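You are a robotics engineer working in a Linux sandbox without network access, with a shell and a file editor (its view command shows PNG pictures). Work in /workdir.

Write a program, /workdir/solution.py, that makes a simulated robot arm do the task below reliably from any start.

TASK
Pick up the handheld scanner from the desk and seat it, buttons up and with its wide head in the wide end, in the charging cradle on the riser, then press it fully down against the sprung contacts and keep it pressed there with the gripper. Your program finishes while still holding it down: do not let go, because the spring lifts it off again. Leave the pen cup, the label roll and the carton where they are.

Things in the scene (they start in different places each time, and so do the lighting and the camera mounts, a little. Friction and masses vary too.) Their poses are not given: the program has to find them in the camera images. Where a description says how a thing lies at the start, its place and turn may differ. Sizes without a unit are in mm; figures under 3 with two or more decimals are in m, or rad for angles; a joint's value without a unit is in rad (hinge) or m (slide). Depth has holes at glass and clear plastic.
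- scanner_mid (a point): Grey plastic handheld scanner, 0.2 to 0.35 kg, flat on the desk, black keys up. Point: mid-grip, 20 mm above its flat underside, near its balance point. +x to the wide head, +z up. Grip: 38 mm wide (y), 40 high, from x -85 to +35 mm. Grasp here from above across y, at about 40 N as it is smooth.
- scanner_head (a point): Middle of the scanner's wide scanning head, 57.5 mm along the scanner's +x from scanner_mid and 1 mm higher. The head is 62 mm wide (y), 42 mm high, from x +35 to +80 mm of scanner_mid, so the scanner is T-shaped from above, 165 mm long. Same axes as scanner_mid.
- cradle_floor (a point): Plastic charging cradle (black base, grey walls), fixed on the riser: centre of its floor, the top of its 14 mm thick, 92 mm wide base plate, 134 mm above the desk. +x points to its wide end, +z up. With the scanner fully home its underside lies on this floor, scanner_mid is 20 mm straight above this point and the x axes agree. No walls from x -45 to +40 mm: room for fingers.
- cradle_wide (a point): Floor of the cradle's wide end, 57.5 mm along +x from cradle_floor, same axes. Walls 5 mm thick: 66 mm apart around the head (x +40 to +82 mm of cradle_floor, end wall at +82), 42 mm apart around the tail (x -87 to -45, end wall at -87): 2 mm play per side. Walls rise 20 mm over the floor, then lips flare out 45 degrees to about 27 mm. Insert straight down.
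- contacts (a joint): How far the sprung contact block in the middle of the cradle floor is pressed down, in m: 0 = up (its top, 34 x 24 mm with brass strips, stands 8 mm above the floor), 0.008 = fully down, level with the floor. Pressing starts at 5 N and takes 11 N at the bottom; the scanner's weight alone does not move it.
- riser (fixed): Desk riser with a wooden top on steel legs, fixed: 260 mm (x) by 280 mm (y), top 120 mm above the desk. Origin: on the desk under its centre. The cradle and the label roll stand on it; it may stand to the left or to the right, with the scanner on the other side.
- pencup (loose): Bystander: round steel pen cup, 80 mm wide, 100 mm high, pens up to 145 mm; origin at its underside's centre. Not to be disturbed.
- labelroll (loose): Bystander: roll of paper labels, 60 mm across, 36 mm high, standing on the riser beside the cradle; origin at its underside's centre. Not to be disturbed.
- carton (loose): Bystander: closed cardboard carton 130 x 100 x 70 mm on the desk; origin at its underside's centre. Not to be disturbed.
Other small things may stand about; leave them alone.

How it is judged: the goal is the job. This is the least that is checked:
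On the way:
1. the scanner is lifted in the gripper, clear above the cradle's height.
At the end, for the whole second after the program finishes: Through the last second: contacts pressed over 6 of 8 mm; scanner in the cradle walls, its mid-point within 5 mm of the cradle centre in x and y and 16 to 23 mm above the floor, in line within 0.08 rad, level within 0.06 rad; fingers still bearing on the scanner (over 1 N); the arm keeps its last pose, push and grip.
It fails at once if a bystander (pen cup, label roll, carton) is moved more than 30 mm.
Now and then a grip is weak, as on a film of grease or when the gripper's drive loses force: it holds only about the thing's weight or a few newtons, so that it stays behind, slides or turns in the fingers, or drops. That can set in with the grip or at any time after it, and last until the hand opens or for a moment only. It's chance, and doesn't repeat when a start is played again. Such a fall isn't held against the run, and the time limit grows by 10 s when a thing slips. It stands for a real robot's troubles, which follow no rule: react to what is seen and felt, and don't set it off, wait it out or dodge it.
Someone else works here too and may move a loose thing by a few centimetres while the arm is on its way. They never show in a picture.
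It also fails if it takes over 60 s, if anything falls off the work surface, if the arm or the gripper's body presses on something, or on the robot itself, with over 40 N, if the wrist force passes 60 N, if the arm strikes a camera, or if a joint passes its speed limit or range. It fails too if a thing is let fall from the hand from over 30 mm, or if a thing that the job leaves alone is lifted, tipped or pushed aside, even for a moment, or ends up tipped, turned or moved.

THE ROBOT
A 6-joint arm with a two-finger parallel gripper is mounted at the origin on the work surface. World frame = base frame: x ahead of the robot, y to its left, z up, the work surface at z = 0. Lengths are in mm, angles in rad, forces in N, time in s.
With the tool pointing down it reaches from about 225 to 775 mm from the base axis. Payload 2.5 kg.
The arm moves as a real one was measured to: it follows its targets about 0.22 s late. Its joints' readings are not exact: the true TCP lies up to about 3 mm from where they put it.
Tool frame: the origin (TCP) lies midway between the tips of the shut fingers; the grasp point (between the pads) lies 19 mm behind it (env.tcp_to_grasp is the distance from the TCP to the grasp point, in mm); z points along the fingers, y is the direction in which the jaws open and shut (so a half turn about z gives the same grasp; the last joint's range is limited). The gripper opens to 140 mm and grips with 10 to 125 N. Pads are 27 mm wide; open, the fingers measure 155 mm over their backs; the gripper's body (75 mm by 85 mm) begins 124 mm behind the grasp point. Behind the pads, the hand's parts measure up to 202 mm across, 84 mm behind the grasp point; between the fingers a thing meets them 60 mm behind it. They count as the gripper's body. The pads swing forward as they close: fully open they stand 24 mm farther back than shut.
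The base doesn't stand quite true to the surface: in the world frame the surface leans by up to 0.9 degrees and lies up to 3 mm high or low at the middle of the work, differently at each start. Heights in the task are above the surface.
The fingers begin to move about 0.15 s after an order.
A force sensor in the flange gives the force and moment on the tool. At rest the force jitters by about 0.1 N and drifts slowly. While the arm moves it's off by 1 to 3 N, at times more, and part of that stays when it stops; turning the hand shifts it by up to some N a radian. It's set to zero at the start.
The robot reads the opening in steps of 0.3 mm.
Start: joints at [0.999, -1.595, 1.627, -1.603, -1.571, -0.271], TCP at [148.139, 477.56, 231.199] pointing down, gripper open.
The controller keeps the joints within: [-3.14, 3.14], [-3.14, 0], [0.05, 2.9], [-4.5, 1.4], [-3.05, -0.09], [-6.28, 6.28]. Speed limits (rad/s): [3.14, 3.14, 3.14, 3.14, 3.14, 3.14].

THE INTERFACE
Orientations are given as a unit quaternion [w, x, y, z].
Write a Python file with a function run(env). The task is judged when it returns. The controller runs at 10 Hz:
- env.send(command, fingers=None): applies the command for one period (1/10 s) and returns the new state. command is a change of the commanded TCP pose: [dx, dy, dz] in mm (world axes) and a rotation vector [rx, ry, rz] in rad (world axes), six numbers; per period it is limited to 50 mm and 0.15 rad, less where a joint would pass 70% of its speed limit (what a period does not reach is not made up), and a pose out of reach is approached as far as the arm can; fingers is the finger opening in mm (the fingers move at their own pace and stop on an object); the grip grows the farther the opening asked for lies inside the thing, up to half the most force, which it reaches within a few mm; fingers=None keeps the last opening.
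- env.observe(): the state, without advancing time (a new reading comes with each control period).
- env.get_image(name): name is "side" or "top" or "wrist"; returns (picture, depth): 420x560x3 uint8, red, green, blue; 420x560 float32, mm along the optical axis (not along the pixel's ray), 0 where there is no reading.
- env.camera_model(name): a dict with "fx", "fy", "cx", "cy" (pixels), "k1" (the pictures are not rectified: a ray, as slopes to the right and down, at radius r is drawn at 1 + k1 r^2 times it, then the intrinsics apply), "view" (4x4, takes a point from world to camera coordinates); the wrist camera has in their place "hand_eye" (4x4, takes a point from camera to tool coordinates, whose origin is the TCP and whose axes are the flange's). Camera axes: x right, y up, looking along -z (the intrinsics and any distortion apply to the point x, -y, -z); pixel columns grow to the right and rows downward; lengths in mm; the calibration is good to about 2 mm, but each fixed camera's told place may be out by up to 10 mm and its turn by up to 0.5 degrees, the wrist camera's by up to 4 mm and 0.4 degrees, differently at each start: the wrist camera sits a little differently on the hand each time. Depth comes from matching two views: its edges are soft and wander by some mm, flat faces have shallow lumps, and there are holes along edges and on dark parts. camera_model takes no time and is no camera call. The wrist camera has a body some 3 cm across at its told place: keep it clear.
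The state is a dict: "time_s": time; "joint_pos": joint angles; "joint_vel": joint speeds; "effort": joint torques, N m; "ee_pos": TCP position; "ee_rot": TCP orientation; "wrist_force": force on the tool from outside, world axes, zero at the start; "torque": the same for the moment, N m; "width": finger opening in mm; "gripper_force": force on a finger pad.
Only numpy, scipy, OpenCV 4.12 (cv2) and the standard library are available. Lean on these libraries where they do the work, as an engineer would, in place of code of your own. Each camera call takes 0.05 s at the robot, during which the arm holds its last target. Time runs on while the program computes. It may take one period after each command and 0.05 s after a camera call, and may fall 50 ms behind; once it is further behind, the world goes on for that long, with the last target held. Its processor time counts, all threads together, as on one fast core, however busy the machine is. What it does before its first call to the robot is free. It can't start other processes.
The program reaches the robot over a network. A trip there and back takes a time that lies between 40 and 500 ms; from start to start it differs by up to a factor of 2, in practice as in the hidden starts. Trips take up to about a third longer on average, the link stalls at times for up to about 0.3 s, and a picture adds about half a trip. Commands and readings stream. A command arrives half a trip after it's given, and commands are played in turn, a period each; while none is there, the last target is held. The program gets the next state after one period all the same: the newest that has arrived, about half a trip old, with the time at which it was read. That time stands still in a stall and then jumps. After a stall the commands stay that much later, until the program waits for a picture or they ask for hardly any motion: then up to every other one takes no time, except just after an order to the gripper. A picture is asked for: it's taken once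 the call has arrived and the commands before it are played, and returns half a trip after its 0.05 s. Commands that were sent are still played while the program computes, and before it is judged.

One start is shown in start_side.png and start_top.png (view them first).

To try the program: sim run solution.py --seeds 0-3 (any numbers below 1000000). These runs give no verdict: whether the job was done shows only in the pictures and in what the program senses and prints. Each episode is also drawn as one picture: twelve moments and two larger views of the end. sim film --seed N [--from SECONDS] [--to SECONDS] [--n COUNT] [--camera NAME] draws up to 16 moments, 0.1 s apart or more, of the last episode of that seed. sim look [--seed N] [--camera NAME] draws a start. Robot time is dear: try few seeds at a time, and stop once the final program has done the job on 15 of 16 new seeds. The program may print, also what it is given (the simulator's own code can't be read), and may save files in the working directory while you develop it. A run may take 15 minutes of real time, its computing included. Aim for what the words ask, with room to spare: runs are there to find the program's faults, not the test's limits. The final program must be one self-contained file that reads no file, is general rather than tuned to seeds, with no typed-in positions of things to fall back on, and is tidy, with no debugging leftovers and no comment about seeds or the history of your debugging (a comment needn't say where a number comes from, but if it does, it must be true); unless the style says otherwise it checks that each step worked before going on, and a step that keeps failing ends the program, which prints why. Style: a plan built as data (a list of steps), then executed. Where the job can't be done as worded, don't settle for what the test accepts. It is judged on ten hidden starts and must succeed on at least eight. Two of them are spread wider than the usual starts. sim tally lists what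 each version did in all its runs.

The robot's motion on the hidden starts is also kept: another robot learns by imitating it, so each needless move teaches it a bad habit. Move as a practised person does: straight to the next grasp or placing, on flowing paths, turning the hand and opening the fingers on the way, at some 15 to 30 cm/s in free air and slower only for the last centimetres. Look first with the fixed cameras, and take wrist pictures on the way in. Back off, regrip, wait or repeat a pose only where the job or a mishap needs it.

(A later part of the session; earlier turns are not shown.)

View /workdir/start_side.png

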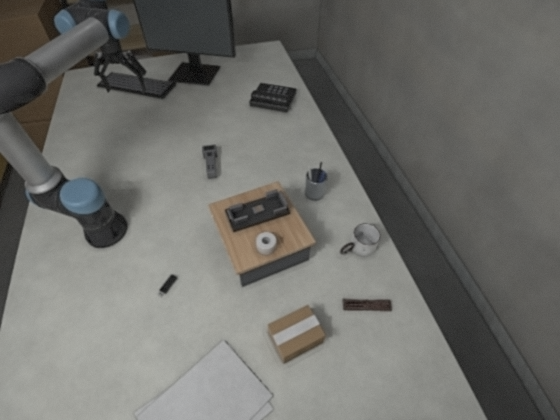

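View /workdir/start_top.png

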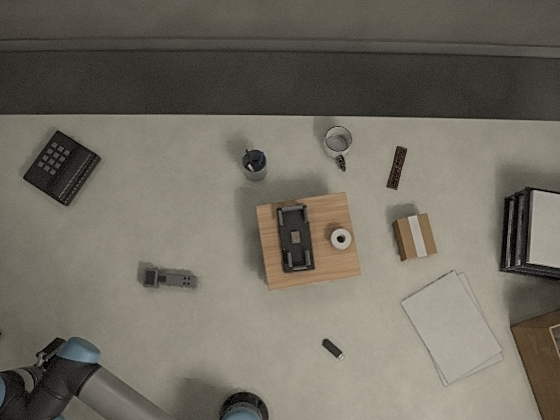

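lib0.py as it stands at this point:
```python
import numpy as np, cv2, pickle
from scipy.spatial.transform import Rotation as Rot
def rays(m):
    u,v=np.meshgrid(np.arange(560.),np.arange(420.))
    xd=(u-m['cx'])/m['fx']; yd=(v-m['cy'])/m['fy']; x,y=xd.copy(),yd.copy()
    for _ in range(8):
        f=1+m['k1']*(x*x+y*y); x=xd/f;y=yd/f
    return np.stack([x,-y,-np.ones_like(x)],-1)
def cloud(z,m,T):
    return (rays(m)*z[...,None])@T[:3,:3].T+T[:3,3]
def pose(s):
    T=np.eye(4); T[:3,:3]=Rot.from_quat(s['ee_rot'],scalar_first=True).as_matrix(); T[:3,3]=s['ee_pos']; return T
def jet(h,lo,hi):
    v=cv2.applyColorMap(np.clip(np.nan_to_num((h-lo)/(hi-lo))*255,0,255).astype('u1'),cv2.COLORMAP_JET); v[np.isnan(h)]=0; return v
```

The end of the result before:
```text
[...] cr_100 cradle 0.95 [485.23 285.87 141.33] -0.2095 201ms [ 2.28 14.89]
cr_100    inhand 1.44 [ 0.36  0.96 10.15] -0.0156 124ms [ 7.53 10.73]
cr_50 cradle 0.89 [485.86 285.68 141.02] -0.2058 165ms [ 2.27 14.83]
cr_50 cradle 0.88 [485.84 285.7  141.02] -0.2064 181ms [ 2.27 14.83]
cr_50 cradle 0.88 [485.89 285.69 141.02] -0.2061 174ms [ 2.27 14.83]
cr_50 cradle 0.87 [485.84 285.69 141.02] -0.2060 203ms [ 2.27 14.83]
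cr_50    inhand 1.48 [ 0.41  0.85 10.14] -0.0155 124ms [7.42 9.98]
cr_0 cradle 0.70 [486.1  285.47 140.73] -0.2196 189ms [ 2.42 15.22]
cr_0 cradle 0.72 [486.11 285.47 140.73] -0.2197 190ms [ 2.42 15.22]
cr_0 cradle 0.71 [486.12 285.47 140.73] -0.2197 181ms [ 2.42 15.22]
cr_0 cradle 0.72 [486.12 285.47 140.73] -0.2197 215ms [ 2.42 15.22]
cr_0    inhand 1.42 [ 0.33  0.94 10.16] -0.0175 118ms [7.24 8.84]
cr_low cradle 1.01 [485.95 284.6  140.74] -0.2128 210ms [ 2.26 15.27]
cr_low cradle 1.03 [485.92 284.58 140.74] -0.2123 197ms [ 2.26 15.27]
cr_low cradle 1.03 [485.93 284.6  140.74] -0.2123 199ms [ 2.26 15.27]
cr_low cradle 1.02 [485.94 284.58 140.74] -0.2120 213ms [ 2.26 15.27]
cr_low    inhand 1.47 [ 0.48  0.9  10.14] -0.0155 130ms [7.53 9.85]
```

```bash
cd /workdir; cat > probe3.py <<'E'
import numpy as np, pickle
def run(env):
    log=[];pics=[]
    def pic():
        b=env.observe(); c,z=env.get_image('wrist'); d=z[60:200,200:360]; pics.append((b,env.observe(),float(d[d>0].mean()),len(log)))
    pic()
    for k in range(16):
        for i in range(5): log.append(env.send([0,0,(-12 if k%2==0 else 12),0,0,0]))
        pic()
        if k==0:
            for i in range(8): log.append(env.send([0]*6))
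            pic()
        else: log.append(env.send([0]*6))
    pickle.dump((log,pics),open('/workdir/data/r%d.pkl'%int(pics[0][2]*1000),'wb'))
E
sim run probe3.py --seeds 1-3; cat > t2.py <<'E'
import pickle,glob,numpy as np
from scipy.interpolate import CubicHermiteSpline
for f in glob.glob('data/r*.pkl'):
    log,pics=pickle.load(open(f,'rb'))
    z0,d0,z1,d1=pics[0][1]['ee_pos'][2],pics[0][2],pics[2][1]['ee_pos'][2],pics[2][2]
    S=log+[p[1] for p in pics]; t=np.array([s['time_s'] for s in S]); t,i=np.unique(t,return_index=True)
    z=np.array([S[j]['ee_pos'][2] for j in i]); q=np.array([S[j]['joint_pos'][2] for j in i]); qd=np.array([S[j]['joint_vel'][2] for j in i])
    co=np.polyfit(q,z,2); sp=CubicHermiteSpline(t,z,qd*np.polyval(np.polyder(co),q)); print(f,pics[0][1]['time_s'])
    for k,(b,a,d,n) in enumerate(pics):
        if k in (0,2): continue
        zp=z0+(d-d0)*(z1-z0)/(d1-d0); tt=np.linspace(b['time_s']-.1,a['time_s']+.05,500); tp=tt[np.argmin(abs(sp(tt)-zp))]
        tgt=z1 if abs(a['ee_pos'][2]-z1)<30 else z0
        print('gap %.3f  before->pic %.3f  pic->after %.3f  rem_pic %.1f rem_after %.1f tau %.3f'%(a['time_s']-b['time_s'],tp-b['time_s'],a['time_s']-tp,abs(zp-tgt),abs(a['ee_pos'][2]-tgt),(tgt-a['ee_pos'][2])/sp(a['time_s'],1)))
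E
python3 t2.py
```

```text
seed 1: ran (17.14 s)
  peaks (forces smoothed over 0.04 s; joint_speed as a share of its limit): {'wrist_N': 0.74, 'joint_speed': 0.1}
seed 2: ran (17.63 s)
  peaks (forces smoothed over 0.04 s; joint_speed as a share of its limit): {'wrist_N': 0.73, 'joint_speed': 0.1}
seed 3: ran (15.76 s)
  peaks (forces smoothed over 0.04 s; joint_speed as a share of its limit): {'wrist_N': 0.8, 'joint_speed': 0.1}
seed 1 drawn, picture: /workdir/pics/film_6_1.png
seed 2 drawn, picture: /workdir/pics/film_6_2.png
seed 3 drawn, picture: /workdir/pics/film_6_3.png
3 run
data/r443544.pkl 0.2
gap 0.333  before->pic 0.200  pic->after 0.133  rem_pic 24.4 rem_after 10.7 tau 0.126
gap 0.275  before->pic 0.161  pic->after 0.114  rem_pic 24.4 rem_after 12.2 tau 0.130
gap 0.317  before->pic 0.184  pic->after 0.132  rem_pic 24.3 rem_after 10.6 tau 0.126
gap 0.317  before->pic 0.185  pic->after 0.131  rem_pic 24.2 rem_after 10.7 tau 0.127
gap 0.308  before->pic 0.176  pic->after 0.132  rem_pic 24.4 rem_after 10.7 tau 0.126
gap 0.300  before->pic 0.170  pic->after 0.130  rem_pic 23.5 rem_after 10.4 tau 0.127
gap 0.300  before->pic 0.168  pic->after 0.132  rem_pic 24.4 rem_after 10.7 tau 0.126
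gap 0.308  before->pic 0.186  pic->after 0.123  rem_pic 24.4 rem_after 11.5 tau 0.128
gap 0.275  before->pic 0.161  pic->after 0.114  rem_pic 24.3 rem_after 12.1 tau 0.130
gap 0.325  before->pic 0.185  pic->after 0.140  rem_pic 24.2 rem_after 10.0 tau 0.125
gap 0.300  before->pic 0.167  pic->after 0.133  rem_pic 23.9 rem_after 10.5 tau 0.126
gap 0.300  before->pic 0.196  pic->after 0.104  rem_pic 24.3 rem_after 13.0 tau 0.133
gap 0.325  before->pic 0.192  pic->after 0.133  rem_pic 24.4 rem_after 10.7 tau 0.125
gap 0.300  before->pic 0.180  pic->after 0.120  rem_pic 22.8 rem_after 10.8 tau 0.128
gap 0.283  before->pic 0.187  pic->after 0.097  rem_pic 24.1 rem_after 13.7 tau 0.137
gap 0.292  before->pic 0.187  pic->after 0.105  rem_pic 23.3 rem_after 12.2 tau 0.130
data/r451185.pkl 0.1583
gap 0.242  before->pic 0.128  pic->after 0.113  rem_pic 24.4 rem_after 12.1 tau 0.129
gap 0.217  before->pic 0.113  pic->after 0.104  rem_pic 24.0 rem_after 12.8 tau 0.132
gap 0.208  before->pic 0.123  pic->after 0.086  rem_pic 24.4 rem_after 14.7 tau 0.139
gap 0.242  before->pic 0.130  pic->after 0.112  rem_pic 24.3 rem_after 12.2 tau 0.129
gap 0.250  before->pic 0.136  pic->after 0.114  rem_pic 24.0 rem_after 12.0 tau 0.130
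gap 0.233  before->pic 0.131  pic->after 0.103  rem_pic 24.2 rem_after 13.0 tau 0.133
gap 0.208  before->pic 0.131  pic->after 0.077  rem_pic 24.2 rem_after 15.5 tau 0.142
gap 0.267  before->pic 0.156  pic->after 0.110  rem_pic 21.4 rem_after 10.9 tau 0.131
gap 0.225  before->pic 0.121  pic->after 0.104  rem_pic 24.4 rem_after 13.0 tau 0.133
gap 0.208  before->pic 0.106  pic->after 0.102  rem_pic 24.3 rem_after 13.0 tau 0.133
gap 0.200  before->pic 0.114  pic->after 0.086  rem_pic 24.0 rem_after 14.5 tau 0.139
gap 0.225  before->pic 0.122  pic->after 0.103  rem_pic 24.3 rem_after 13.0 tau 0.133
gap 0.200  before->pic 0.115  pic->after 0.085  rem_pic 23.6 rem_after 14.2 tau 0.138
gap 0.258  before->pic 0.155  pic->after 0.103  rem_pic 24.3 rem_after 13.0 tau 0.131
gap 0.250  before->pic 0.136  pic->after 0.114  rem_pic 24.0 rem_after 12.0 tau 0.129
gap 0.242  before->pic 0.139  pic->after 0.103  rem_pic 24.3 rem_after 13.0 tau 0.132
data/r443154.pkl 0.2667
gap 0.300  before->pic 0.194  pic->after 0.106  rem_pic 24.1 rem_after 12.9 tau 0.133
gap 0.283  before->pic 0.154  pic->after 0.130  rem_pic 24.4 rem_after 10.7 tau 0.127
gap 0.317  before->pic 0.176  pic->after 0.141  rem_pic 23.4 rem_after 9.6 tau 0.125
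gap 0.450  before->pic 0.198  pic->after 0.252  rem_pic 24.4 rem_after 3.7 tau 0.110
gap 0.358  before->pic 0.190  pic->after 0.168  rem_pic 24.1 rem_after 8.0 tau 0.119
gap 0.333  before->pic 0.185  pic->after 0.149  rem_pic 24.4 rem_after 9.4 tau 0.123
gap 0.283  before->pic 0.170  pic->after 0.113  rem_pic 23.6 rem_after 11.8 tau 0.130
gap 0.300  before->pic 0.169  pic->after 0.131  rem_pic 24.3 rem_after 10.7 tau 0.127
gap 0.308  before->pic 0.194  pic->after 0.114  rem_pic 24.4 rem_after 12.2 tau 0.129
gap 0.367  before->pic 0.200  pic->after 0.166  rem_pic 24.4 rem_after 8.2 tau 0.121
gap 0.300  before->pic 0.177  pic->after 0.123  rem_pic 24.4 rem_after 11.4 tau 0.128
gap 0.325  before->pic 0.177  pic->after 0.148  rem_pic 23.6 rem_after 9.1 tau 0.124
gap 0.325  before->pic 0.209  pic->after 0.116  rem_pic 24.0 rem_after 12.0 tau 0.130
gap 0.300  before->pic 0.194  pic->after 0.106  rem_pic 21.4 rem_after 10.7 tau 0.127
gap 0.325  before->pic 0.200  pic->after 0.125  rem_pic 20.2 rem_after 8.6 tau 0.120
gap 0.300  before->pic 0.169  pic->after 0.131  rem_pic 24.4 rem_after 10.7 tau 0.127
```

```bash
cd /workdir; cat > solution.py <<'E'
"""Seat the handheld scanner in its charging cradle and hold it down on the contacts.

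Lengths are in mm, angles in rad, forces in N. A pose is a 4x4 matrix. The scanner's
frame lies on its underside below scanner_mid and the cradle's frame is cradle_floor,
so the two frames coincide when the scanner is home. The steps are listed in PLAN.
"""
from collections import Counter, deque, namedtuple

import cv2
import numpy as np
from scipy.optimize import least_squares
from scipy.spatial.transform import Rotation

cv2.setNumThreads(1)

# The things
SCANNER_TOP = 40.0
RISER_TOP = 120.0
PLATE = 14.0
LIP_TOP = 27.0
CONTACT_TRAVEL = 8.0

# The robot
PERIOD = 0.1
LAG_SHARES = (0.92, 0.63, 0.30, 0.12, 0.05, 0.02)  # of the last steps, still to go in a picture
STIFFNESS = 11.0        # N/mm
FREE_SPEED = 270.0      # mm/s
TURN_SPEED = 1.2        # rad/s
ACCELERATION = 550.0    # mm/s^2
MAX_YAW = 4.5           # keeps the last joint in its range
MIN_RADIUS = 260.0      # of a path about the base

# The way the job is done
OPEN = 70.0
SQUEEZE = 34.8          # opening that grips the scanner with some 40 N
TIP_CLEARANCE = 11.0    # of the fingertips over the scanner's underside
LOOK_HEIGHT = 80.0      # of the fingertips over the scanner's underside, for the wrist picture
LOOK_SPEED = 50.0       # mm/s
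HOVER_HEIGHT = 65.0     # of the scanner over the cradle floor, for the wrist picture
TRAVEL_HEIGHT = 215.0
CARRY_HEIGHT = 245.0
PRESS_FORCE = 20.0
MAX_FAILURES = 4


class Mishap(Exception):
    """A step did not work."""


# ---------------------------------------------------------------- geometry

def make_pose(position=(0, 0, 0), rotvec=(0, 0, 0)):
    pose = np.eye(4)
    pose[:3, :3] = Rotation.from_rotvec(rotvec).as_matrix()
    pose[:3, 3] = position
    return pose


def pose_on_plane(plane, xy, yaw, above=0.0):
    """The pose over xy that stands on the plane z = a x + b y + c and heads along yaw."""
    z = np.array([-plane[0], -plane[1], 1.0])
    y = np.cross(z, [np.cos(yaw), np.sin(yaw), 0.0])
    axes = np.column_stack([np.cross(y, z), y, z])
    pose = make_pose((*xy, plane @ [*xy, 1]))
    pose[:3, :3] = axes / np.linalg.norm(axes, axis=0)
    pose[:3, 3] += above * pose[:3, 2]
    return pose


def transform(pose, points):
    return points @ pose[:3, :3].T + pose[:3, 3]


def relative(frame, pose):
    return np.linalg.inv(frame) @ pose


def yaw_of(pose):
    return np.arctan2(pose[1, 0], pose[0, 0])


def tilt_of(pose):
    return np.arccos(min(abs(pose[2, 2]), 1.0))


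def wrap(angle):
    return (angle + np.pi) % (2 * np.pi) - np.pi


def fit_plane(points, bands):
    """Coefficients of z = a x + b y + c, dropping outliers band by band."""
    points = points[::len(points) // 3000 + 1].astype(float)
    basis = np.column_stack([points[:, :2], np.ones(len(points))])
    plane = np.linalg.lstsq(basis, points[:, 2], rcond=None)[0]
    for band in bands:
        keep = np.abs(points[:, 2] - basis @ plane) < band
        plane = np.linalg.lstsq(basis[keep], points[keep, 2], rcond=None)[0]
    return plane


def inside(x, y, x0, x1, half_width):
    """Distance to the rim of a rectangle that straddles the x axis; negative outside."""
    return np.minimum(np.minimum(x - x0, x1 - x), half_width - np.abs(y))


HALF_TURN = make_pose(rotvec=(0, 0, np.pi))
POINT_DOWN = make_pose(rotvec=(np.pi, 0, 0))


# ---------------------------------------------------------------- perception

View = namedtuple("View", "points valid eye footprint")
Fit = namedtuple("Fit", "misfit pose")


def pixel_rays(model, step):
    """Undistorted rays of unit depth through every step-th pixel, in camera axes."""
    pixels = np.stack(np.meshgrid(np.arange(0, 560, step), np.arange(0, 420, step)), -1)
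    matrix = np.array([[model["fx"], 0, model["cx"]], [0, model["fy"], model["cy"]], [0, 0, 1]])
    slopes = cv2.undistortPoints(pixels.reshape(-1, 1, 2).astype(np.float32), matrix,
                                 np.array([model["k1"], 0, 0, 0])).reshape(pixels.shape)
    return np.dstack([slopes[..., 0], -slopes[..., 1], -np.ones_like(slopes[..., 0])])


class Camera:
    def __init__(self, env, name, step):
        self.env, self.name, self.step = env, name, step
        self.model = env.camera_model(name)
        self.rays = pixel_rays(self.model, step)

    def depth(self):
        return self.env.get_image(self.name)[1][::self.step, ::self.step]

    def view(self, depth, pose):
        points = cv2.transform(self.rays * depth[..., None], pose[:3])
        return View(points, depth > 0, pose[:3, 3].copy(), depth * (self.step / self.model["fx"]))

    def desk_view(self):
        """A fixed camera's view, with heights taken from the desk as it appears there."""
        view = self.view(self.depth(), np.linalg.inv(self.model["view"]))
        x, y, z = np.moveaxis(view.points, -1, 0)
        work_area = view.valid & (inside(x, y, 100, 900, 700) > 0)
        desk = fit_plane(view.points[work_area & (np.abs(z) < 35)], (15, 8, 6))
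        z -= desk[0] * x + desk[1] * y + desk[2]
        return view._replace(valid=work_area)


def scanner_height(x, y):
    height = np.zeros_like(x)
    for x0, x1, half_width, top in ((-85, 38, 19, SCANNER_TOP), (35, 80, 31, SCANNER_TOP + 2)):
        rim = inside(x, y, x0, x1, half_width)
        rounded = top - 4 + np.sqrt(16 - np.clip(4 - rim, 0, 4) ** 2)
        height = np.maximum(height, np.where(rim > 0, rounded, 0))
    return height


def cradle_height(x, y):
    height = np.where(inside(x, y, -100, 95, 46) > 0, 0.0, -PLATE)
    height[inside(x, y, -17, 17, 12) > 0] = CONTACT_TRAVEL
    walls = ((np.abs(y) - 33, (x > 40) & (x < 82)), (x - 82, np.abs(y) < 33),
             (np.abs(y) - 21, (x > -87) & (x < -45)), (-87 - x, np.abs(y) < 21))
    for outward, span in walls:
        lip = span & (outward > 0) & (outward < 10)
        height[lip] = LIP_TOP - np.abs(outward[lip] - 7)
    return height


class Shape:
    """A thing's relief, cut into blurred level slices through which depth rays are cast."""

    CELL = 0.5
    HALF = np.array([130.0, 80.0])
    BLURS = (4.0, 2.0, 0.8)

    def __init__(self, height, levels, outline):
        x, y = np.meshgrid(*(np.arange(-h, h, self.CELL) + self.CELL / 2 for h in self.HALF))
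        relief = height(x, y)
        self.levels = np.array(levels, float)
        self.middles = (self.levels[1:] + self.levels[:-1]) / 2
        self.outline = outline
        self.slices = {
            blur: [cv2.GaussianBlur((relief > z).astype(np.float32), (0, 0), blur / self.CELL)
                   for z in self.middles]
            for blur in self.BLURS}

    def rays_near(self, view, pose, margin):
        """Rays that pass the thing at pose unhidden, shuffled: slopes, measured heights, eye."""
        to_local = np.linalg.inv(pose)
        local, eye = cv2.transform(view.points, to_local[:3]), transform(to_local, view.eye)
        nearer = view.valid & (local[..., 2] > self.levels[-1] + 8)
        hidden = cv2.dilate(nearer.astype(np.uint8), np.ones((5, 5), np.uint8)) > 0
        local = local[view.valid & ~hidden]
        slopes = (local[:, :2] - eye[:2]) / (local[:, 2:] - eye[2])
        x, y = (eye[:2] + slopes * (self.middles.mean() - eye[2])).T
        near = np.flatnonzero(inside(x, y, *self.outline) > -margin)
        near = np.random.default_rng(0).permutation(near)[:5000]
        return slopes[near], np.maximum(local[near, 2], self.levels[0]), eye

    def residuals(self, shifts, rays, blur, count):
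        """Measured minus predicted heights, a row for each shift (x, y, turn) of the thing."""
        slopes, heights, eye = rays
        unturn = np.exp(-1j * shifts[:, 2:]) / self.CELL
        slopes = (unturn * (slopes[:count] @ [1, 1j])).astype(np.complex64)
        foot = unturn * ((eye[:2] - shifts[:, :2]) @ [1, 1j])[:, None]
        foot = (foot + (self.HALF / self.CELL - 0.5) @ [1, 1j]).astype(np.complex64)
        blocked, predicted = 0.0, self.levels[0]
        for k in reversed(range(len(self.middles))):
            cells = foot + slopes * np.float32(self.middles[k] - eye[2])
            cells = cells.view(np.float32).reshape(*slopes.shape, 2)
            blocked = np.maximum(blocked, cv2.remap(self.slices[blur][k], cells, None,
                                                    cv2.INTER_LINEAR))
            predicted = predicted + blocked * float(self.levels[k + 1] - self.levels[k])
        return heights[:count] - predicted

    def fit(self, view, guess, span_x, span_y, either_way=False):
        """Slide and turn guess in its own plane until the shape explains the depth picture."""
        rays = self.rays_near(view, guess, 15 + max(span_x, span_y))
        if len(rays[1]) < 300:
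            return Fit(np.inf, guess)
        starts = np.array([(x, y, turn) for x in np.arange(-span_x, span_x + 1, 6.0)
                           for y in np.arange(-span_y, span_y + 1, 6.0)
                           for turn in (0, np.pi)[:1 + either_way]])
        shift = starts[np.abs(self.residuals(starts, rays, self.BLURS[0], 1200)).sum(1).argmin()]
        nudges = np.array([0.2, 0.2, 0.003])

        def residuals(shift, blur, count):
            return self.residuals(shift[None], rays, blur, count)[0]

        def jacobian(shift, blur, count):
            rows = self.residuals(shift + np.vstack([np.diag(nudges), -np.diag(nudges)]),
                                  rays, blur, count)
            return (rows[:3] - rows[3:]).T / (2 * nudges)

        for blur, count in zip(self.BLURS, (1200, 2000, 5000)):
            if blur == self.BLURS[-1]:
                guess = guess @ make_pose((*shift[:2], 0), (0, 0, shift[2]))
                rays, shift = self.rays_near(view, guess, 7), np.zeros(3)
                if len(rays[1]) < 200:
                    return Fit(np.inf, guess)
            shift = least_squares(residuals, shift, jacobian, args=(blur, count), loss="soft_l1",
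                                  f_scale=2 + blur, x_scale=20 * nudges, ftol=1e-3, max_nfev=6).x
        misfit = np.abs(residuals(shift, blur, count)).mean()
        return Fit(misfit, guess @ make_pose((*shift[:2], 0), (0, 0, shift[2])))


SCANNER = Shape(scanner_height, (18, 26, 32, 36, 38, 40, 42), (-85, 80, 31))
CRADLE = Shape(cradle_height, (-14, -7, 0, 8, 14, 20, 23, 26), (-100, 95, 46))
SCANNER_MISFIT = 3.5
CRADLE_MISFIT = 5.0


def smooth_heights(view):
    weight = view.valid.astype(np.float32)
    return (cv2.GaussianBlur(view.points[..., 2] * weight, (0, 0), 1.0)
            / np.maximum(cv2.GaussianBlur(weight, (0, 0), 1.0), 1e-6))


def patches(view, mask, min_area):
    """The connected patches of mask: points, centre, heading, length and width of each."""
    count, labels, stats, _ = cv2.connectedComponentsWithStats(mask.astype(np.uint8), connectivity=4)
    for label in np.flatnonzero(stats[1:, cv2.CC_STAT_AREA] > 60) + 1:
        member = (labels == label) & view.valid
        if (view.footprint[member] ** 2).sum() > min_area:
            points = view.points[member]
            centre, size, degrees = cv2.minAreaRect(np.ascontiguousarray(points[:, :2]))
            yaw = np.radians(degrees + 90 * (size[1] > size[0]))
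            yield points, np.array(centre), yaw, max(size), min(size)


def level_scanner(view, pose):
    """Correct the height and tilt of a scanner pose from the points on its top face."""
    local = cv2.transform(view.points, np.linalg.inv(pose)[:3])[view.valid]
    x, y, z = local.T
    top = (inside(x, y, -85, 12, 14) > 0) | (inside(x, y, 35, 80, 31) > 6)
    local = local[top & (np.abs(z - SCANNER_TOP) < 7) & (x > -79)]
    if len(local) < 100:
        return pose
    local[:, 2] -= scanner_height(local[:, 0], local[:, 1])
    return pose @ pose_on_plane(fit_plane(local, (4, 2.5)), (0, 0), 0)


def find_scanner(view, near=None, within=np.inf):
    """The pose of the scanner lying top up, wherever it is supported or held, or None."""
    heights = smooth_heights(view)
    slope = np.hypot(*np.gradient(heights))
    flat = (slope < 0.8 * view.footprint) & (heights > 22)
    fits = []
    for points, centre, yaw, length, width in patches(view, flat, 900):
        if 60 < length < 185 and width < 72 and (near is None or np.hypot(*(centre - near)) < within):
            heading = np.linalg.eigh(np.cov(points[:, :2].T))[1][:, 1]
            guess = pose_on_plane(fit_plane(points, (5, 3)), centre,
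                                  np.arctan2(heading[1], heading[0]), -SCANNER_TOP - 0.5)
            fits.append(SCANNER.fit(view, guess, 12 + 6 * ((185 - length) // 18), 6, True))
    best = min(fits, key=lambda fit: fit.misfit, default=Fit(np.inf, None))
    return level_scanner(view, best.pose) if best.misfit < SCANNER_MISFIT else None


def fit_cradle(view, xy, yaw, span, either_way=False):
    """The cradle near xy, standing on the riser top that is seen around it."""
    x, y, z = np.moveaxis(view.points, -1, 0)
    points = view.points[view.valid & (np.hypot(x - xy[0], y - xy[1]) < 170)
                         & (np.abs(z - RISER_TOP) < 22)]
    if len(points) < 300:
        return Fit(np.inf, None)
    wood = points[np.abs(points[:, 2] - np.percentile(points[:, 2], 35)) < 6]
    guess = pose_on_plane(fit_plane(wood, (4, 2.5)), xy, yaw, PLATE)
    return CRADLE.fit(view, guess, span, span, either_way)


def find_cradle(view):
    """The pose of the cradle in a fixed camera's view, or None."""
    floor = np.abs(smooth_heights(view) - RISER_TOP - PLATE - 2) < 9
    floor = cv2.morphologyEx(floor.astype(np.uint8), cv2.MORPH_OPEN, np.ones((3, 3), np.uint8))
    fits = [fit_cradle(view, centre, yaw, 18, either_way=True)
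            for _, centre, yaw, length, _ in patches(view, floor, 4000) if 130 < length < 240]
    best = min(fits, key=lambda fit: fit.misfit, default=Fit(np.inf, None))
    return best.pose if best.misfit < CRADLE_MISFIT else None


# ---------------------------------------------------------------- motion
# A waypoint of the hand is (x, y, z, yaw, tilt about x, tilt about y), with yaw unwrapped.

def hand_pose(waypoint):
    return (make_pose(waypoint[:3], (*waypoint[4:], 0))
            @ make_pose(rotvec=(0, 0, waypoint[3])) @ POINT_DOWN)


def waypoint_of(pose, yaw_near):
    up = -pose[:3, 2]
    tilt = np.array([-up[1], up[0], 0]) / np.sinc(tilt_of(pose) / np.pi)
    yaw = yaw_near + wrap(yaw_of(make_pose(rotvec=-tilt) @ pose) - yaw_near)
    if abs(yaw) > MAX_YAW:
        yaw -= np.copysign(2 * np.pi, yaw)
    return np.array([*pose[:3, 3], yaw, *tilt[:2]])


def at_height(waypoint, z):
    return np.array([*waypoint[:2], z, *waypoint[3:]])


def stride(steps):
    """Length of steps between waypoints, a turn counting as the travel that takes as long."""
    return np.maximum(np.linalg.norm(steps[..., :3], axis=-1),
                      np.linalg.norm(steps[..., 3:], axis=-1) * FREE_SPEED / TURN_SPEED)


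def bezier(*controls):
    """A densely sampled straight line (two controls) or rounded corner (three)."""
    u = np.linspace(0, 1, 80)[:, None]
    while len(controls) > 1:
        controls = [a + (b - a) * u for a, b in zip(controls, controls[1:])]
    return controls[0]


def arch(start, goal, height):
    """Up from start, across at height while turning, and down onto goal, in one curve."""
    up, over = at_height(start, height), at_height(goal, height)
    across = max(np.linalg.norm((over - up)[:3]), 1e-6)
    leave = up + (over - up) * min(0.4, 0.5 * (height - start[2]) / across)
    arrive = over + (up - over) * min(0.6, (60 + 1.5 * (height - goal[2])) / across)
    path = np.vstack([bezier(start, up, leave), bezier(leave, arrive), bezier(arrive, over, goal)])
    radius = np.linalg.norm(path[:, :2], axis=1, keepdims=True)
    path[:, :2] *= np.maximum(1, min(MIN_RADIUS, radius[0, 0], radius[-1, 0]) / radius)
    return path


def schedule(path, speed, first, last):
    """A waypoint for each period along path, within the speed and acceleration limits."""
    lengths = stride(np.diff(path, axis=0))
    keep = np.r_[True, lengths > 1e-6]
    distance = np.r_[0, np.cumsum(lengths)][keep]
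    if distance[-1] < 0.05:
        return path[-1:]
    limit = np.broadcast_to(speed, len(path))[keep] ** 2.0
    limit[[0, -1]] = first ** 2, last ** 2
    gain = 2 * ACCELERATION * distance
    limit = np.minimum(np.minimum.accumulate(limit - gain) + gain,
                       np.minimum.accumulate((limit + gain)[::-1])[::-1] - gain)
    speeds = np.sqrt(np.maximum(limit, 1.0))
    times = np.r_[0, np.cumsum(2 * np.diff(distance) / (speeds[1:] + speeds[:-1]))]
    ticks = np.linspace(0, times[-1], int(np.ceil(times[-1] / PERIOD)) + 1)[1:]
    return np.column_stack([np.interp(ticks, times, axis) for axis in path[keep].T])


class Arm:
    def __init__(self, env):
        self.env = env
        self.state = env.observe()
        self.target = waypoint_of(self.pose, 0.0)
        self.steps = deque([np.zeros(6)] * len(LAG_SHARES), len(LAG_SHARES))
        self.readings = deque([self.state], 5)
        self.camera = Camera(env, "wrist", 2)

    @property
    def pose(self):
        """The pose of the hand in the newest reading."""
        turn = Rotation.from_quat(self.state["ee_rot"], scalar_first=True)
        return make_pose(self.state["ee_pos"], turn.as_rotvec())

    @property
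    def speed(self):
        return stride(self.steps[0]) / PERIOD

    @property
    def offset(self):
        """How far the hand is from its target."""
        return np.linalg.norm(self.state["ee_pos"] - self.target[:3])

    def recent(self, key, count):
        return np.array([reading[key] for reading in self.readings][-count:])

    def step_to(self, waypoint, fingers=None):
        turn = hand_pose(waypoint)[:3, :3] @ hand_pose(self.target)[:3, :3].T
        step = waypoint - self.target
        self.state = self.env.send([*step[:3], *Rotation.from_matrix(turn).as_rotvec()], fingers)
        self.target = waypoint
        self.steps.appendleft(step)
        if self.state["time_s"] > self.readings[-1]["time_s"]:
            self.readings.append(self.state)

    def follow(self, path, speed=FREE_SPEED, last=0.0, fingers=None, watch=lambda: None):
        """Move along path, braking if watch raises a Mishap."""
        for waypoint in schedule(path, speed, min(self.speed, LOOK_SPEED), last):
            self.step_to(waypoint, fingers)
            try:
                watch()
            except Mishap:
                for _ in range(3):
                    if self.speed > 2 * LOOK_SPEED:
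                        self.step_to(self.target + 0.6 * self.steps[0])
                self.step_to(self.target)
                raise

    def hold_until(self, condition, seconds, fingers=None):
        for _ in range(round(seconds / PERIOD)):
            self.step_to(self.target, fingers)
            if condition():
                return True
        return False

    def look(self):
        """A wrist view and the hand's pose in it. The hand may still be moving."""
        behind = np.array(LAG_SHARES) @ np.array(self.steps)
        depth = self.camera.depth()
        self.state = self.env.observe()
        hand = hand_pose(self.target - behind) if stride(behind) > 1.5 else self.pose
        moving = self.steps[0]
        self.steps.extend([np.zeros(6)] * len(LAG_SHARES))
        if stride(behind) > 4 and self.offset < 0.2 * np.linalg.norm(behind[:3]):
            return self.look()  # the link stalled, so the moment of the picture is unknown
        self.steps.appendleft(0.5 * moving)
        return self.camera.view(depth, hand @ self.camera.model["hand_eye"]), hand


# ---------------------------------------------------------------- the job

class Job:
    def __init__(self, env):
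        self.arm = Arm(env)
        self.fixed_cameras = [Camera(env, "top", 1), Camera(env, "side", 1)]
        self.scanner = None     # where it was last seen lying
        self.cradle = None
        self.held = None        # the scanner in the hand's frame
        self.picked_at = None   # waypoint
        self.free_force = None  # wrist reading with the scanner touching nothing

    def grasp_waypoint(self, clearance):
        """The hand across the scanner's grip, whichever way round needs less turning."""
        yaw = self.arm.target[3]
        above = self.scanner @ make_pose((0, 0, clearance))
        return min((waypoint_of(above @ turn @ POINT_DOWN, yaw) for turn in (np.eye(4), HALF_TURN)),
                   key=lambda waypoint: abs(waypoint[3] - yaw))

    def seat_waypoint(self, height):
        """The hand when the held scanner is at height over its place in the cradle."""
        hand = self.cradle @ make_pose((0, 0, height)) @ np.linalg.inv(self.held)
        return waypoint_of(hand, self.arm.target[3])

    def hand_is_empty(self):
        return self.arm.recent("gripper_force", 2).max() < 0.7

    def push(self):
        """The force of the cradle on the scanner."""
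        return self.arm.recent("wrist_force", 2).mean(0) - self.free_force

    def watch_grip(self):
        if self.hand_is_empty():
            raise Mishap("the scanner slipped out of the fingers")

    def close_on_scanner(self, path):
        """Go down along path and grip."""
        arm = self.arm
        rest = arm.recent("wrist_force", 3).mean(0)

        def watch_fingers():
            if np.linalg.norm(arm.state["wrist_force"] - rest) > 12:
                raise Mishap("the fingers ran into something")

        speed = np.clip(3 * (path[:, 2] - path[-1, 2]), 50, 130)
        arm.follow(path, speed, fingers=OPEN, watch=watch_fingers)
        if not arm.hold_until(lambda: arm.state["gripper_force"] > 30, 1.5, SQUEEZE):
            raise Mishap("the fingers got no firm grip")
        if arm.state["width"] > 41:
            raise Mishap("the fingers are not across the scanner's grip")
        self.held = relative(hand_pose(arm.target), self.scanner)

    def measure(self, span):
        """From one wrist picture, the scanner in the hand and the cradle under it."""
        view, hand = self.arm.look()
        scanner = find_scanner(view, hand[:2, 3], 70)
        if scanner is None or relative(hand, scanner)[2, 3] > TIP_CLEARANCE + 20:
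            raise Mishap("the scanner does not sit in the fingers")
        cradle = fit_cradle(view, self.cradle[:2, 3], yaw_of(self.cradle), span)
        if cradle.misfit > CRADLE_MISFIT:
            raise Mishap("the wrist camera does not make out the cradle")
        self.scanner, self.cradle, self.held = scanner, cradle.pose, relative(hand, scanner)

    # Steps

    def survey(self):
        for camera in self.fixed_cameras:
            view = camera.desk_view()
            if self.scanner is None:
                self.scanner = find_scanner(view)
            if self.cradle is None:
                self.cradle = find_cradle(view)
            if self.scanner is not None and self.cradle is not None:
                return
        raise Mishap(f"the {'scanner' if self.scanner is None else 'cradle'} is not to be seen")

    def approach(self):
        arm = self.arm
        goal = self.grasp_waypoint(LOOK_HEIGHT)
        height = max(arm.target[2], goal[2])
        if np.linalg.norm((goal - arm.target)[:2]) > 50:
            height = max(height, TRAVEL_HEIGHT)
        arm.follow(arch(arm.target, goal, height), last=LOOK_SPEED, fingers=OPEN)
        scanner = find_scanner(arm.look()[0], self.scanner[:2, 3], 150)
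        if scanner is None:
            raise Mishap("the scanner is not under the hand")
        self.scanner = scanner

    def grasp(self):
        start, goal = self.arm.target, self.grasp_waypoint(TIP_CLEARANCE)
        lined_up = self.grasp_waypoint(SCANNER_TOP + 10)
        entry = self.grasp_waypoint(SCANNER_TOP - 5)
        self.close_on_scanner(np.vstack([bezier(start, lined_up, entry), bezier(entry, goal)]))
        self.picked_at = goal

    def carry(self):
        arm = self.arm
        goal = self.seat_waypoint(HOVER_HEIGHT)
        # Stopping a little short lets the wrist camera see the cradle past the scanner.
        heading = (goal - arm.target)[:2]
        goal[:2] -= 18 * heading / max(np.linalg.norm(heading), 1) + 14 * hand_pose(goal)[:2, 0]
        path = arch(arm.target, goal, max(CARRY_HEIGHT, arm.target[2] + 50))
        arm.follow(path, last=0.6 * LOOK_SPEED, watch=self.watch_grip)

    def aim(self):
        self.measure(span=30)
        if tilt_of(self.held) > 0.3:
            raise Mishap("the scanner has turned in the fingers")

    def insert(self):
        arm = self.arm
        entry, goal = self.seat_waypoint(LIP_TOP + 2), self.seat_waypoint(CONTACT_TRAVEL + 6)
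        path = np.vstack([bezier(arm.target, self.seat_waypoint(LIP_TOP + 18), entry),
                          bezier(entry, goal)])
        free = [arm.state["wrist_force"]]

        def watch():
            self.watch_grip()
            if arm.state["ee_pos"][2] > entry[2] + 3:
                free.append(arm.state["wrist_force"])
            self.free_force = np.median(free, axis=0)
            if np.linalg.norm(self.push()) > 25:
                raise Mishap("the scanner caught on the cradle")

        arm.follow(path, np.clip(3 * (path[:, 2] - goal[2]), 35, 90), last=25, watch=watch)

    def press(self):
        """Feed down until the push holds steady, giving way to the walls sideways."""
        arm = self.arm
        floor = self.seat_waypoint(0)[2]
        down = -self.cradle[:3, 2]
        steady = set()
        for _ in range(60):
            push = self.push()
            unfelt = -sum(step[2] for step in list(arm.steps)[:5])
            feed = np.clip(0.5 * ((PRESS_FORCE - push[2]) / STIFFNESS - unfelt), -1.0, 0.4)
            gap = arm.target[2] - floor
            if gap > 0 and push[2] < 12 and not steady:
                feed = max(feed, min(0.35 * gap + 0.3, 2.5))
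            if abs(push[2] - PRESS_FORCE) < 3.5 and abs(unfelt) < 0.35:
                steady.add(arm.state["time_s"])
                if len(steady) >= 2:
                    return
            sideways = push[:2] - np.clip(push[:2], -4, 4)
            step = np.r_[feed * down, 0, 0, 0]
            step[:2] += np.clip(0.025 * sideways, -0.3, 0.3)
            arm.step_to(arm.target + step)
            depth = floor - arm.state["ee_pos"][2]
            if depth > 4 or (depth > 0.5 and self.push()[2] < 6):
                raise Mishap("the fingers slide along the scanner")
        raise Mishap("the push does not settle")

    def confirm(self):
        self.measure(span=6)
        error = relative(self.cradle, self.scanner)
        if (np.abs(error[:2, 3]).max() > 4 or error[2, 3] > 1.6
                or abs(yaw_of(error)) > 0.06 or tilt_of(error) > 0.045):
            raise Mishap(f"the scanner is not home: off by {error[:3, 3].round(1)} mm")
        self.arm.step_to(self.arm.target)
        if self.push()[2] < 14 or self.arm.state["gripper_force"] < 20:
            raise Mishap("the push or the grip has faded")
        print(f"Seated, off by {error[:3, 3].round(1)} mm, {abs(yaw_of(error)):.3f} rad out of line, "
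              f"{tilt_of(error):.3f} rad out of level; holding it down with {self.push()[2]:.0f} N.")

    # Steps after a mishap

    def regrip(self):
        """Let the scanner rest on the contacts and take a fresh grip on it there."""
        arm = self.arm
        arm.hold_until(lambda: arm.state["width"] > 50, 1.0, OPEN)
        scanner = find_scanner(arm.look()[0], self.cradle[:2, 3], 70)
        if scanner is None:
            raise Mishap("the scanner is not to be seen in the cradle")
        self.scanner = scanner
        error = relative(self.cradle, scanner)
        if error[2, 3] > CONTACT_TRAVEL + 4 or tilt_of(error) > 0.13:
            raise Mishap("the scanner is not between the walls")
        self.close_on_scanner(bezier(arm.target, self.grasp_waypoint(TIP_CLEARANCE)))

    def set_down(self):
        """Put a badly held scanner back where it lay."""
        arm = self.arm
        if self.hand_is_empty():
            return
        above = at_height(self.picked_at, self.picked_at[2] + 70)
        arm.follow(arch(arm.target, above, max(arm.target[2], above[2])), last=LOOK_SPEED,
                   watch=self.watch_grip)
        self.free_force = arm.recent("wrist_force", 3).mean(0)
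        while arm.target[2] > self.picked_at[2] and self.push()[2] < 10:
            self.watch_grip()
            feed = np.clip(0.1 * (arm.target[2] - self.picked_at[2]), 1.2, 5)
            arm.step_to(at_height(arm.target, arm.target[2] - feed))
        arm.hold_until(lambda: arm.state["width"] > 50, 1.0, OPEN)

    def search(self):
        """Open the hand and find the scanner again."""
        arm = self.arm
        height = max(arm.target[2], arm.state["ee_pos"][2], self.scanner[2, 3] + LOOK_HEIGHT + 30)
        arm.follow(bezier(arm.target, at_height(arm.target, min(height, 300))), fingers=OPEN)
        arm.hold_until(lambda: arm.state["width"] > OPEN - 3 and arm.offset < 5, 1.0, OPEN)
        scanner = find_scanner(arm.look()[0])
        for camera in self.fixed_cameras:
            if scanner is None:
                scanner = find_scanner(camera.desk_view())
        if scanner is None:
            raise Mishap("no scanner lying top up is to be seen")
        self.scanner = scanner


Step = namedtuple("Step", "name action then on_mishap")

PLAN = [
    Step("survey", Job.survey, then="approach", on_mishap="survey"),
    Step("approach", Job.approach, then="grasp", on_mishap="search"),
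    Step("grasp", Job.grasp, then="carry", on_mishap="search"),
    Step("carry", Job.carry, then="aim", on_mishap="set down"),
    Step("aim", Job.aim, then="insert", on_mishap="set down"),
    Step("insert", Job.insert, then="press", on_mishap="regrip"),
    Step("press", Job.press, then="confirm", on_mishap="regrip"),
    Step("confirm", Job.confirm, then=None, on_mishap="regrip"),
    Step("regrip", Job.regrip, then="press", on_mishap="search"),
    Step("set down", Job.set_down, then="search", on_mishap="search"),
    Step("search", Job.search, then="approach", on_mishap="search"),
]


def run(env):
    job = Job(env)
    steps = {step.name: step for step in PLAN}
    failures = Counter()
    step = PLAN[0]
    while step:
        try:
            step.action(job)
            step = steps.get(step.then)
        except Mishap as mishap:
            print(f"{job.arm.state['time_s']:.1f} s, {step.name}: {mishap}.")
            failures[step.name] += 1
            if failures[step.name] >= MAX_FAILURES:
                print(f"Giving up: '{step.name}' keeps failing.")
                return
            step = steps[step.on_mishap]
E
cat > t3.py <<'E'
import solution as S
from solution import *
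import lib0, pickle, time, glob
np.set_printoptions(suppress=True,linewidth=220,precision=2)
class Env:
    def __init__(s,m,z): s.m,s.z=m,z
    def camera_model(s,n): return s.m
    def get_image(s,n): return None,s.z
of=Shape.fit
def fit(self,*a,**k):
    r=of(self,*a,**k); print('      fit','S' if self is SCANNER else 'C','%.2f'%r.misfit,r.pose[:3,3],'%.3f'%yaw_of(r.pose)); return r
Shape.fit=fit
def show(t,p,t0): print(t,None if p is None else (p[:3,3],'%.4f'%yaw_of(p),p[:2,2]*1e3),'%.0f ms'%(1e3*(time.time()-t0)))
if __name__=='__main__':
  for k in (0,1):
    d=pickle.load(open(f'data/p{k}.pkl','rb'))
    for n in ('top','side'):
        c=Camera(Env(d[n+'_m'],d[n][1]),n,1); t0=time.time(); v=c.desk_view(); show(n+' view',None,t0)
        t0=time.time(); show(n+' S',find_scanner(v),t0); t0=time.time(); show(n+' C',find_cradle(v),t0)
  log,pics=pickle.load(open('data/q0.pkl','rb'))
  for p in pics[1:]:
    c=Camera(Env(p['m'],p['z']),'wrist',2); H=lib0.pose(p['s']); t0=time.time(); v=c.view(c.depth(),H@p['m']['hand_eye'])
    s=find_scanner(v); show(p['tag']+' S',s if s is None or p['tag'][:2]=='sc' else relative(H,s),t0)
    if p['tag'][:2]=='cr':
      for d in ((20,-20),(-22,10)):
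        t0=time.time(); show(p['tag']+' C',fit_cradle(v,np.array([486.,285])+d,-.18,30).pose,t0)
E
OMP_NUM_THREADS=1 python3 t3.py
```

```text
top view None 14 ms
      fit S 4.45 [740.28 591.17  29.09] 2.599
      fit S 3.50 [446.5  366.13   0.44] 0.191
top S (array([446.51, 366.14,   0.15]), '0.1920', array([ -6.93, -32.06])) 163 ms
      fit C 3.96 [ 392.86 -131.95  133.34] 0.225
top C (array([ 392.86, -131.95,  133.34]), '0.2251', array([ 2.13, -0.9 ])) 122 ms
side view None 13 ms
      fit S 2.78 [456.94 345.92   0.93] 0.170
      fit S 3.30 [350.73 -90.03  78.48] -2.854
side S (array([456.96, 345.93,   0.42]), '0.1704', array([-14.45,   2.82])) 154 ms
      fit C 2.36 [ 403.34 -148.68  133.36] 0.237
side C (array([ 403.34, -148.68,  133.36]), '0.2373', array([-2.37,  0.18])) 131 ms
top view None 13 ms
      fit S 5.00 [760.56 573.88  29.4 ] 2.605
      fit S 3.10 [ 600.63 -124.42    0.47] -0.238
top S (array([ 600.64, -124.44,   -0.58]), '-0.2384', array([ 2.99, 19.25])) 166 ms
      fit C 4.01 [494.72 284.92 134.4 ] -0.222
top C (array([494.72, 284.92, 134.4 ]), '-0.2218', array([-0.03, -2.53])) 120 ms
side view None 13 ms
      fit S 3.73 [748.99 572.17  30.33] 2.565
      fit S 2.09 [ 593.58 -122.86    0.83] -0.255
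side S (array([ 593.6 , -122.86,    0.45]), '-0.2559', array([ 1., 65.])) 83 ms
      fit C 3.12 [482.39 284.27 134.36] -0.198
side C (array([482.39, 284.27, 134.36]), '-0.1978', array([ 2.22, -1.04])) 95 ms
cr_empty S None 6 ms
      fit C 1.13 [485.98 285.52 140.71] -0.211
cr_empty C (array([485.98, 285.52, 140.71]), '-0.2106', array([ -2.  , -15.44])) 136 ms
      fit C 1.12 [485.97 285.46 140.73] -0.211
cr_empty C (array([485.97, 285.46, 140.73]), '-0.2110', array([ -1.86, -15.48])) 143 ms
      fit S 1.24 [ 598.47 -122.01  -12.07] -0.235
sc_moving S (array([ 598.47, -122.01,  -12.22]), '-0.2346', array([ -7.91, -10.82])) 97 ms
      fit S 0.99 [ 598.16 -122.12    3.19] -0.234
sc_130 S (array([ 598.16, -122.12,    3.58]), '-0.2339', array([ -9.36, -10.56])) 97 ms
      fit S 1.22 [ 590.71 -129.89    3.61] -0.232
sc_lat_moving S (array([ 590.71, -129.89,    3.46]), '-0.2316', array([ -7.1 , -10.15])) 84 ms
      fit S 1.26 [ 598.38 -122.18    3.79] -0.234
sc_130b S (array([ 598.38, -122.18,    3.64]), '-0.2335', array([ -8.91, -11.53])) 98 ms
      fit S 1.25 [ 597.97 -122.29    3.73] -0.232
sc_70 S (array([ 597.97, -122.29,    3.61]), '-0.2316', array([ -9.57, -12.68])) 79 ms
      fit S 1.24 [ 597.24 -123.78    3.3 ] -0.242
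gripped S (array([ 0.46,  0.88, 10.15]), '-0.0200', array([-4.5 , 12.21])) 98 ms
      fit S 1.21 [ 596.79 -123.6   209.17] -0.245
      fit S 1.81 [478.05 132.36  85.84] -0.401
lifted S (array([ 0.4 ,  0.85, 10.17]), '-0.0174', array([-4.94, 10.51])) 169 ms
      fit S 3.84 [473.41 116.98  84.3 ] -0.138
      fit S 1.30 [518.59 188.18 209.23] -0.156
cr_100 S (array([ 0.46,  0.72, 10.17]), '-0.0189', array([-5.52, 11.09])) 175 ms
      fit C 0.95 [485.13 285.92 141.36] -0.211
cr_100 C (array([485.13, 285.92, 141.36]), '-0.2114', array([ -1.7 , -14.89])) 124 ms
      fit C 0.96 [485.13 285.91 141.36] -0.211
cr_100 C (array([485.13, 285.91, 141.36]), '-0.2115', array([ -1.99, -14.51])) 112 ms
      fit S 4.70 [487.64 315.81 100.96] -0.528
      fit S 1.26 [506.2  236.69 209.24] -0.155
cr_50 S (array([ 0.27,  0.76, 10.14]), '-0.0192', array([-4.85, 10.56])) 180 ms
      fit C 0.94 [485.91 285.74 141.08] -0.206
cr_50 C (array([485.91, 285.74, 141.08]), '-0.2061', array([ -1.77, -15.2 ])) 94 ms
      fit C 0.95 [485.91 285.73 141.08] -0.206
cr_50 C (array([485.91, 285.73, 141.08]), '-0.2060', array([ -1.39, -15.22])) 81 ms
      fit S 1.22 [494.3  285.15 209.19] -0.158
cr_0 S (array([ 0.53,  0.72, 10.17]), '-0.0167', array([-4.95, 12.01])) 101 ms
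      fit C 0.88 [486.12 285.45 140.72] -0.222
cr_0 C (array([486.12, 285.45, 140.72]), '-0.2218', array([ -2.11, -15.  ])) 95 ms
      fit C 0.87 [486.12 285.45 140.74] -0.222
cr_0 C (array([486.12, 285.45, 140.74]), '-0.2217', array([ -2.19, -15.09])) 109 ms
      fit S 1.30 [494.22 285.08 179.22] -0.155
cr_low S (array([ 0.51,  0.83, 10.16]), '-0.0195', array([-5.01, 10.48])) 99 ms
      fit C 1.26 [486.01 284.43 140.76] -0.212
cr_low C (array([486.01, 284.43, 140.76]), '-0.2117', array([ -1.85, -15.46])) 104 ms
      fit C 1.27 [486.   284.44 140.8 ] -0.212
cr_low C (array([486.  , 284.44, 140.8 ]), '-0.2117', array([ -1.21, -15.62])) 118 ms
```

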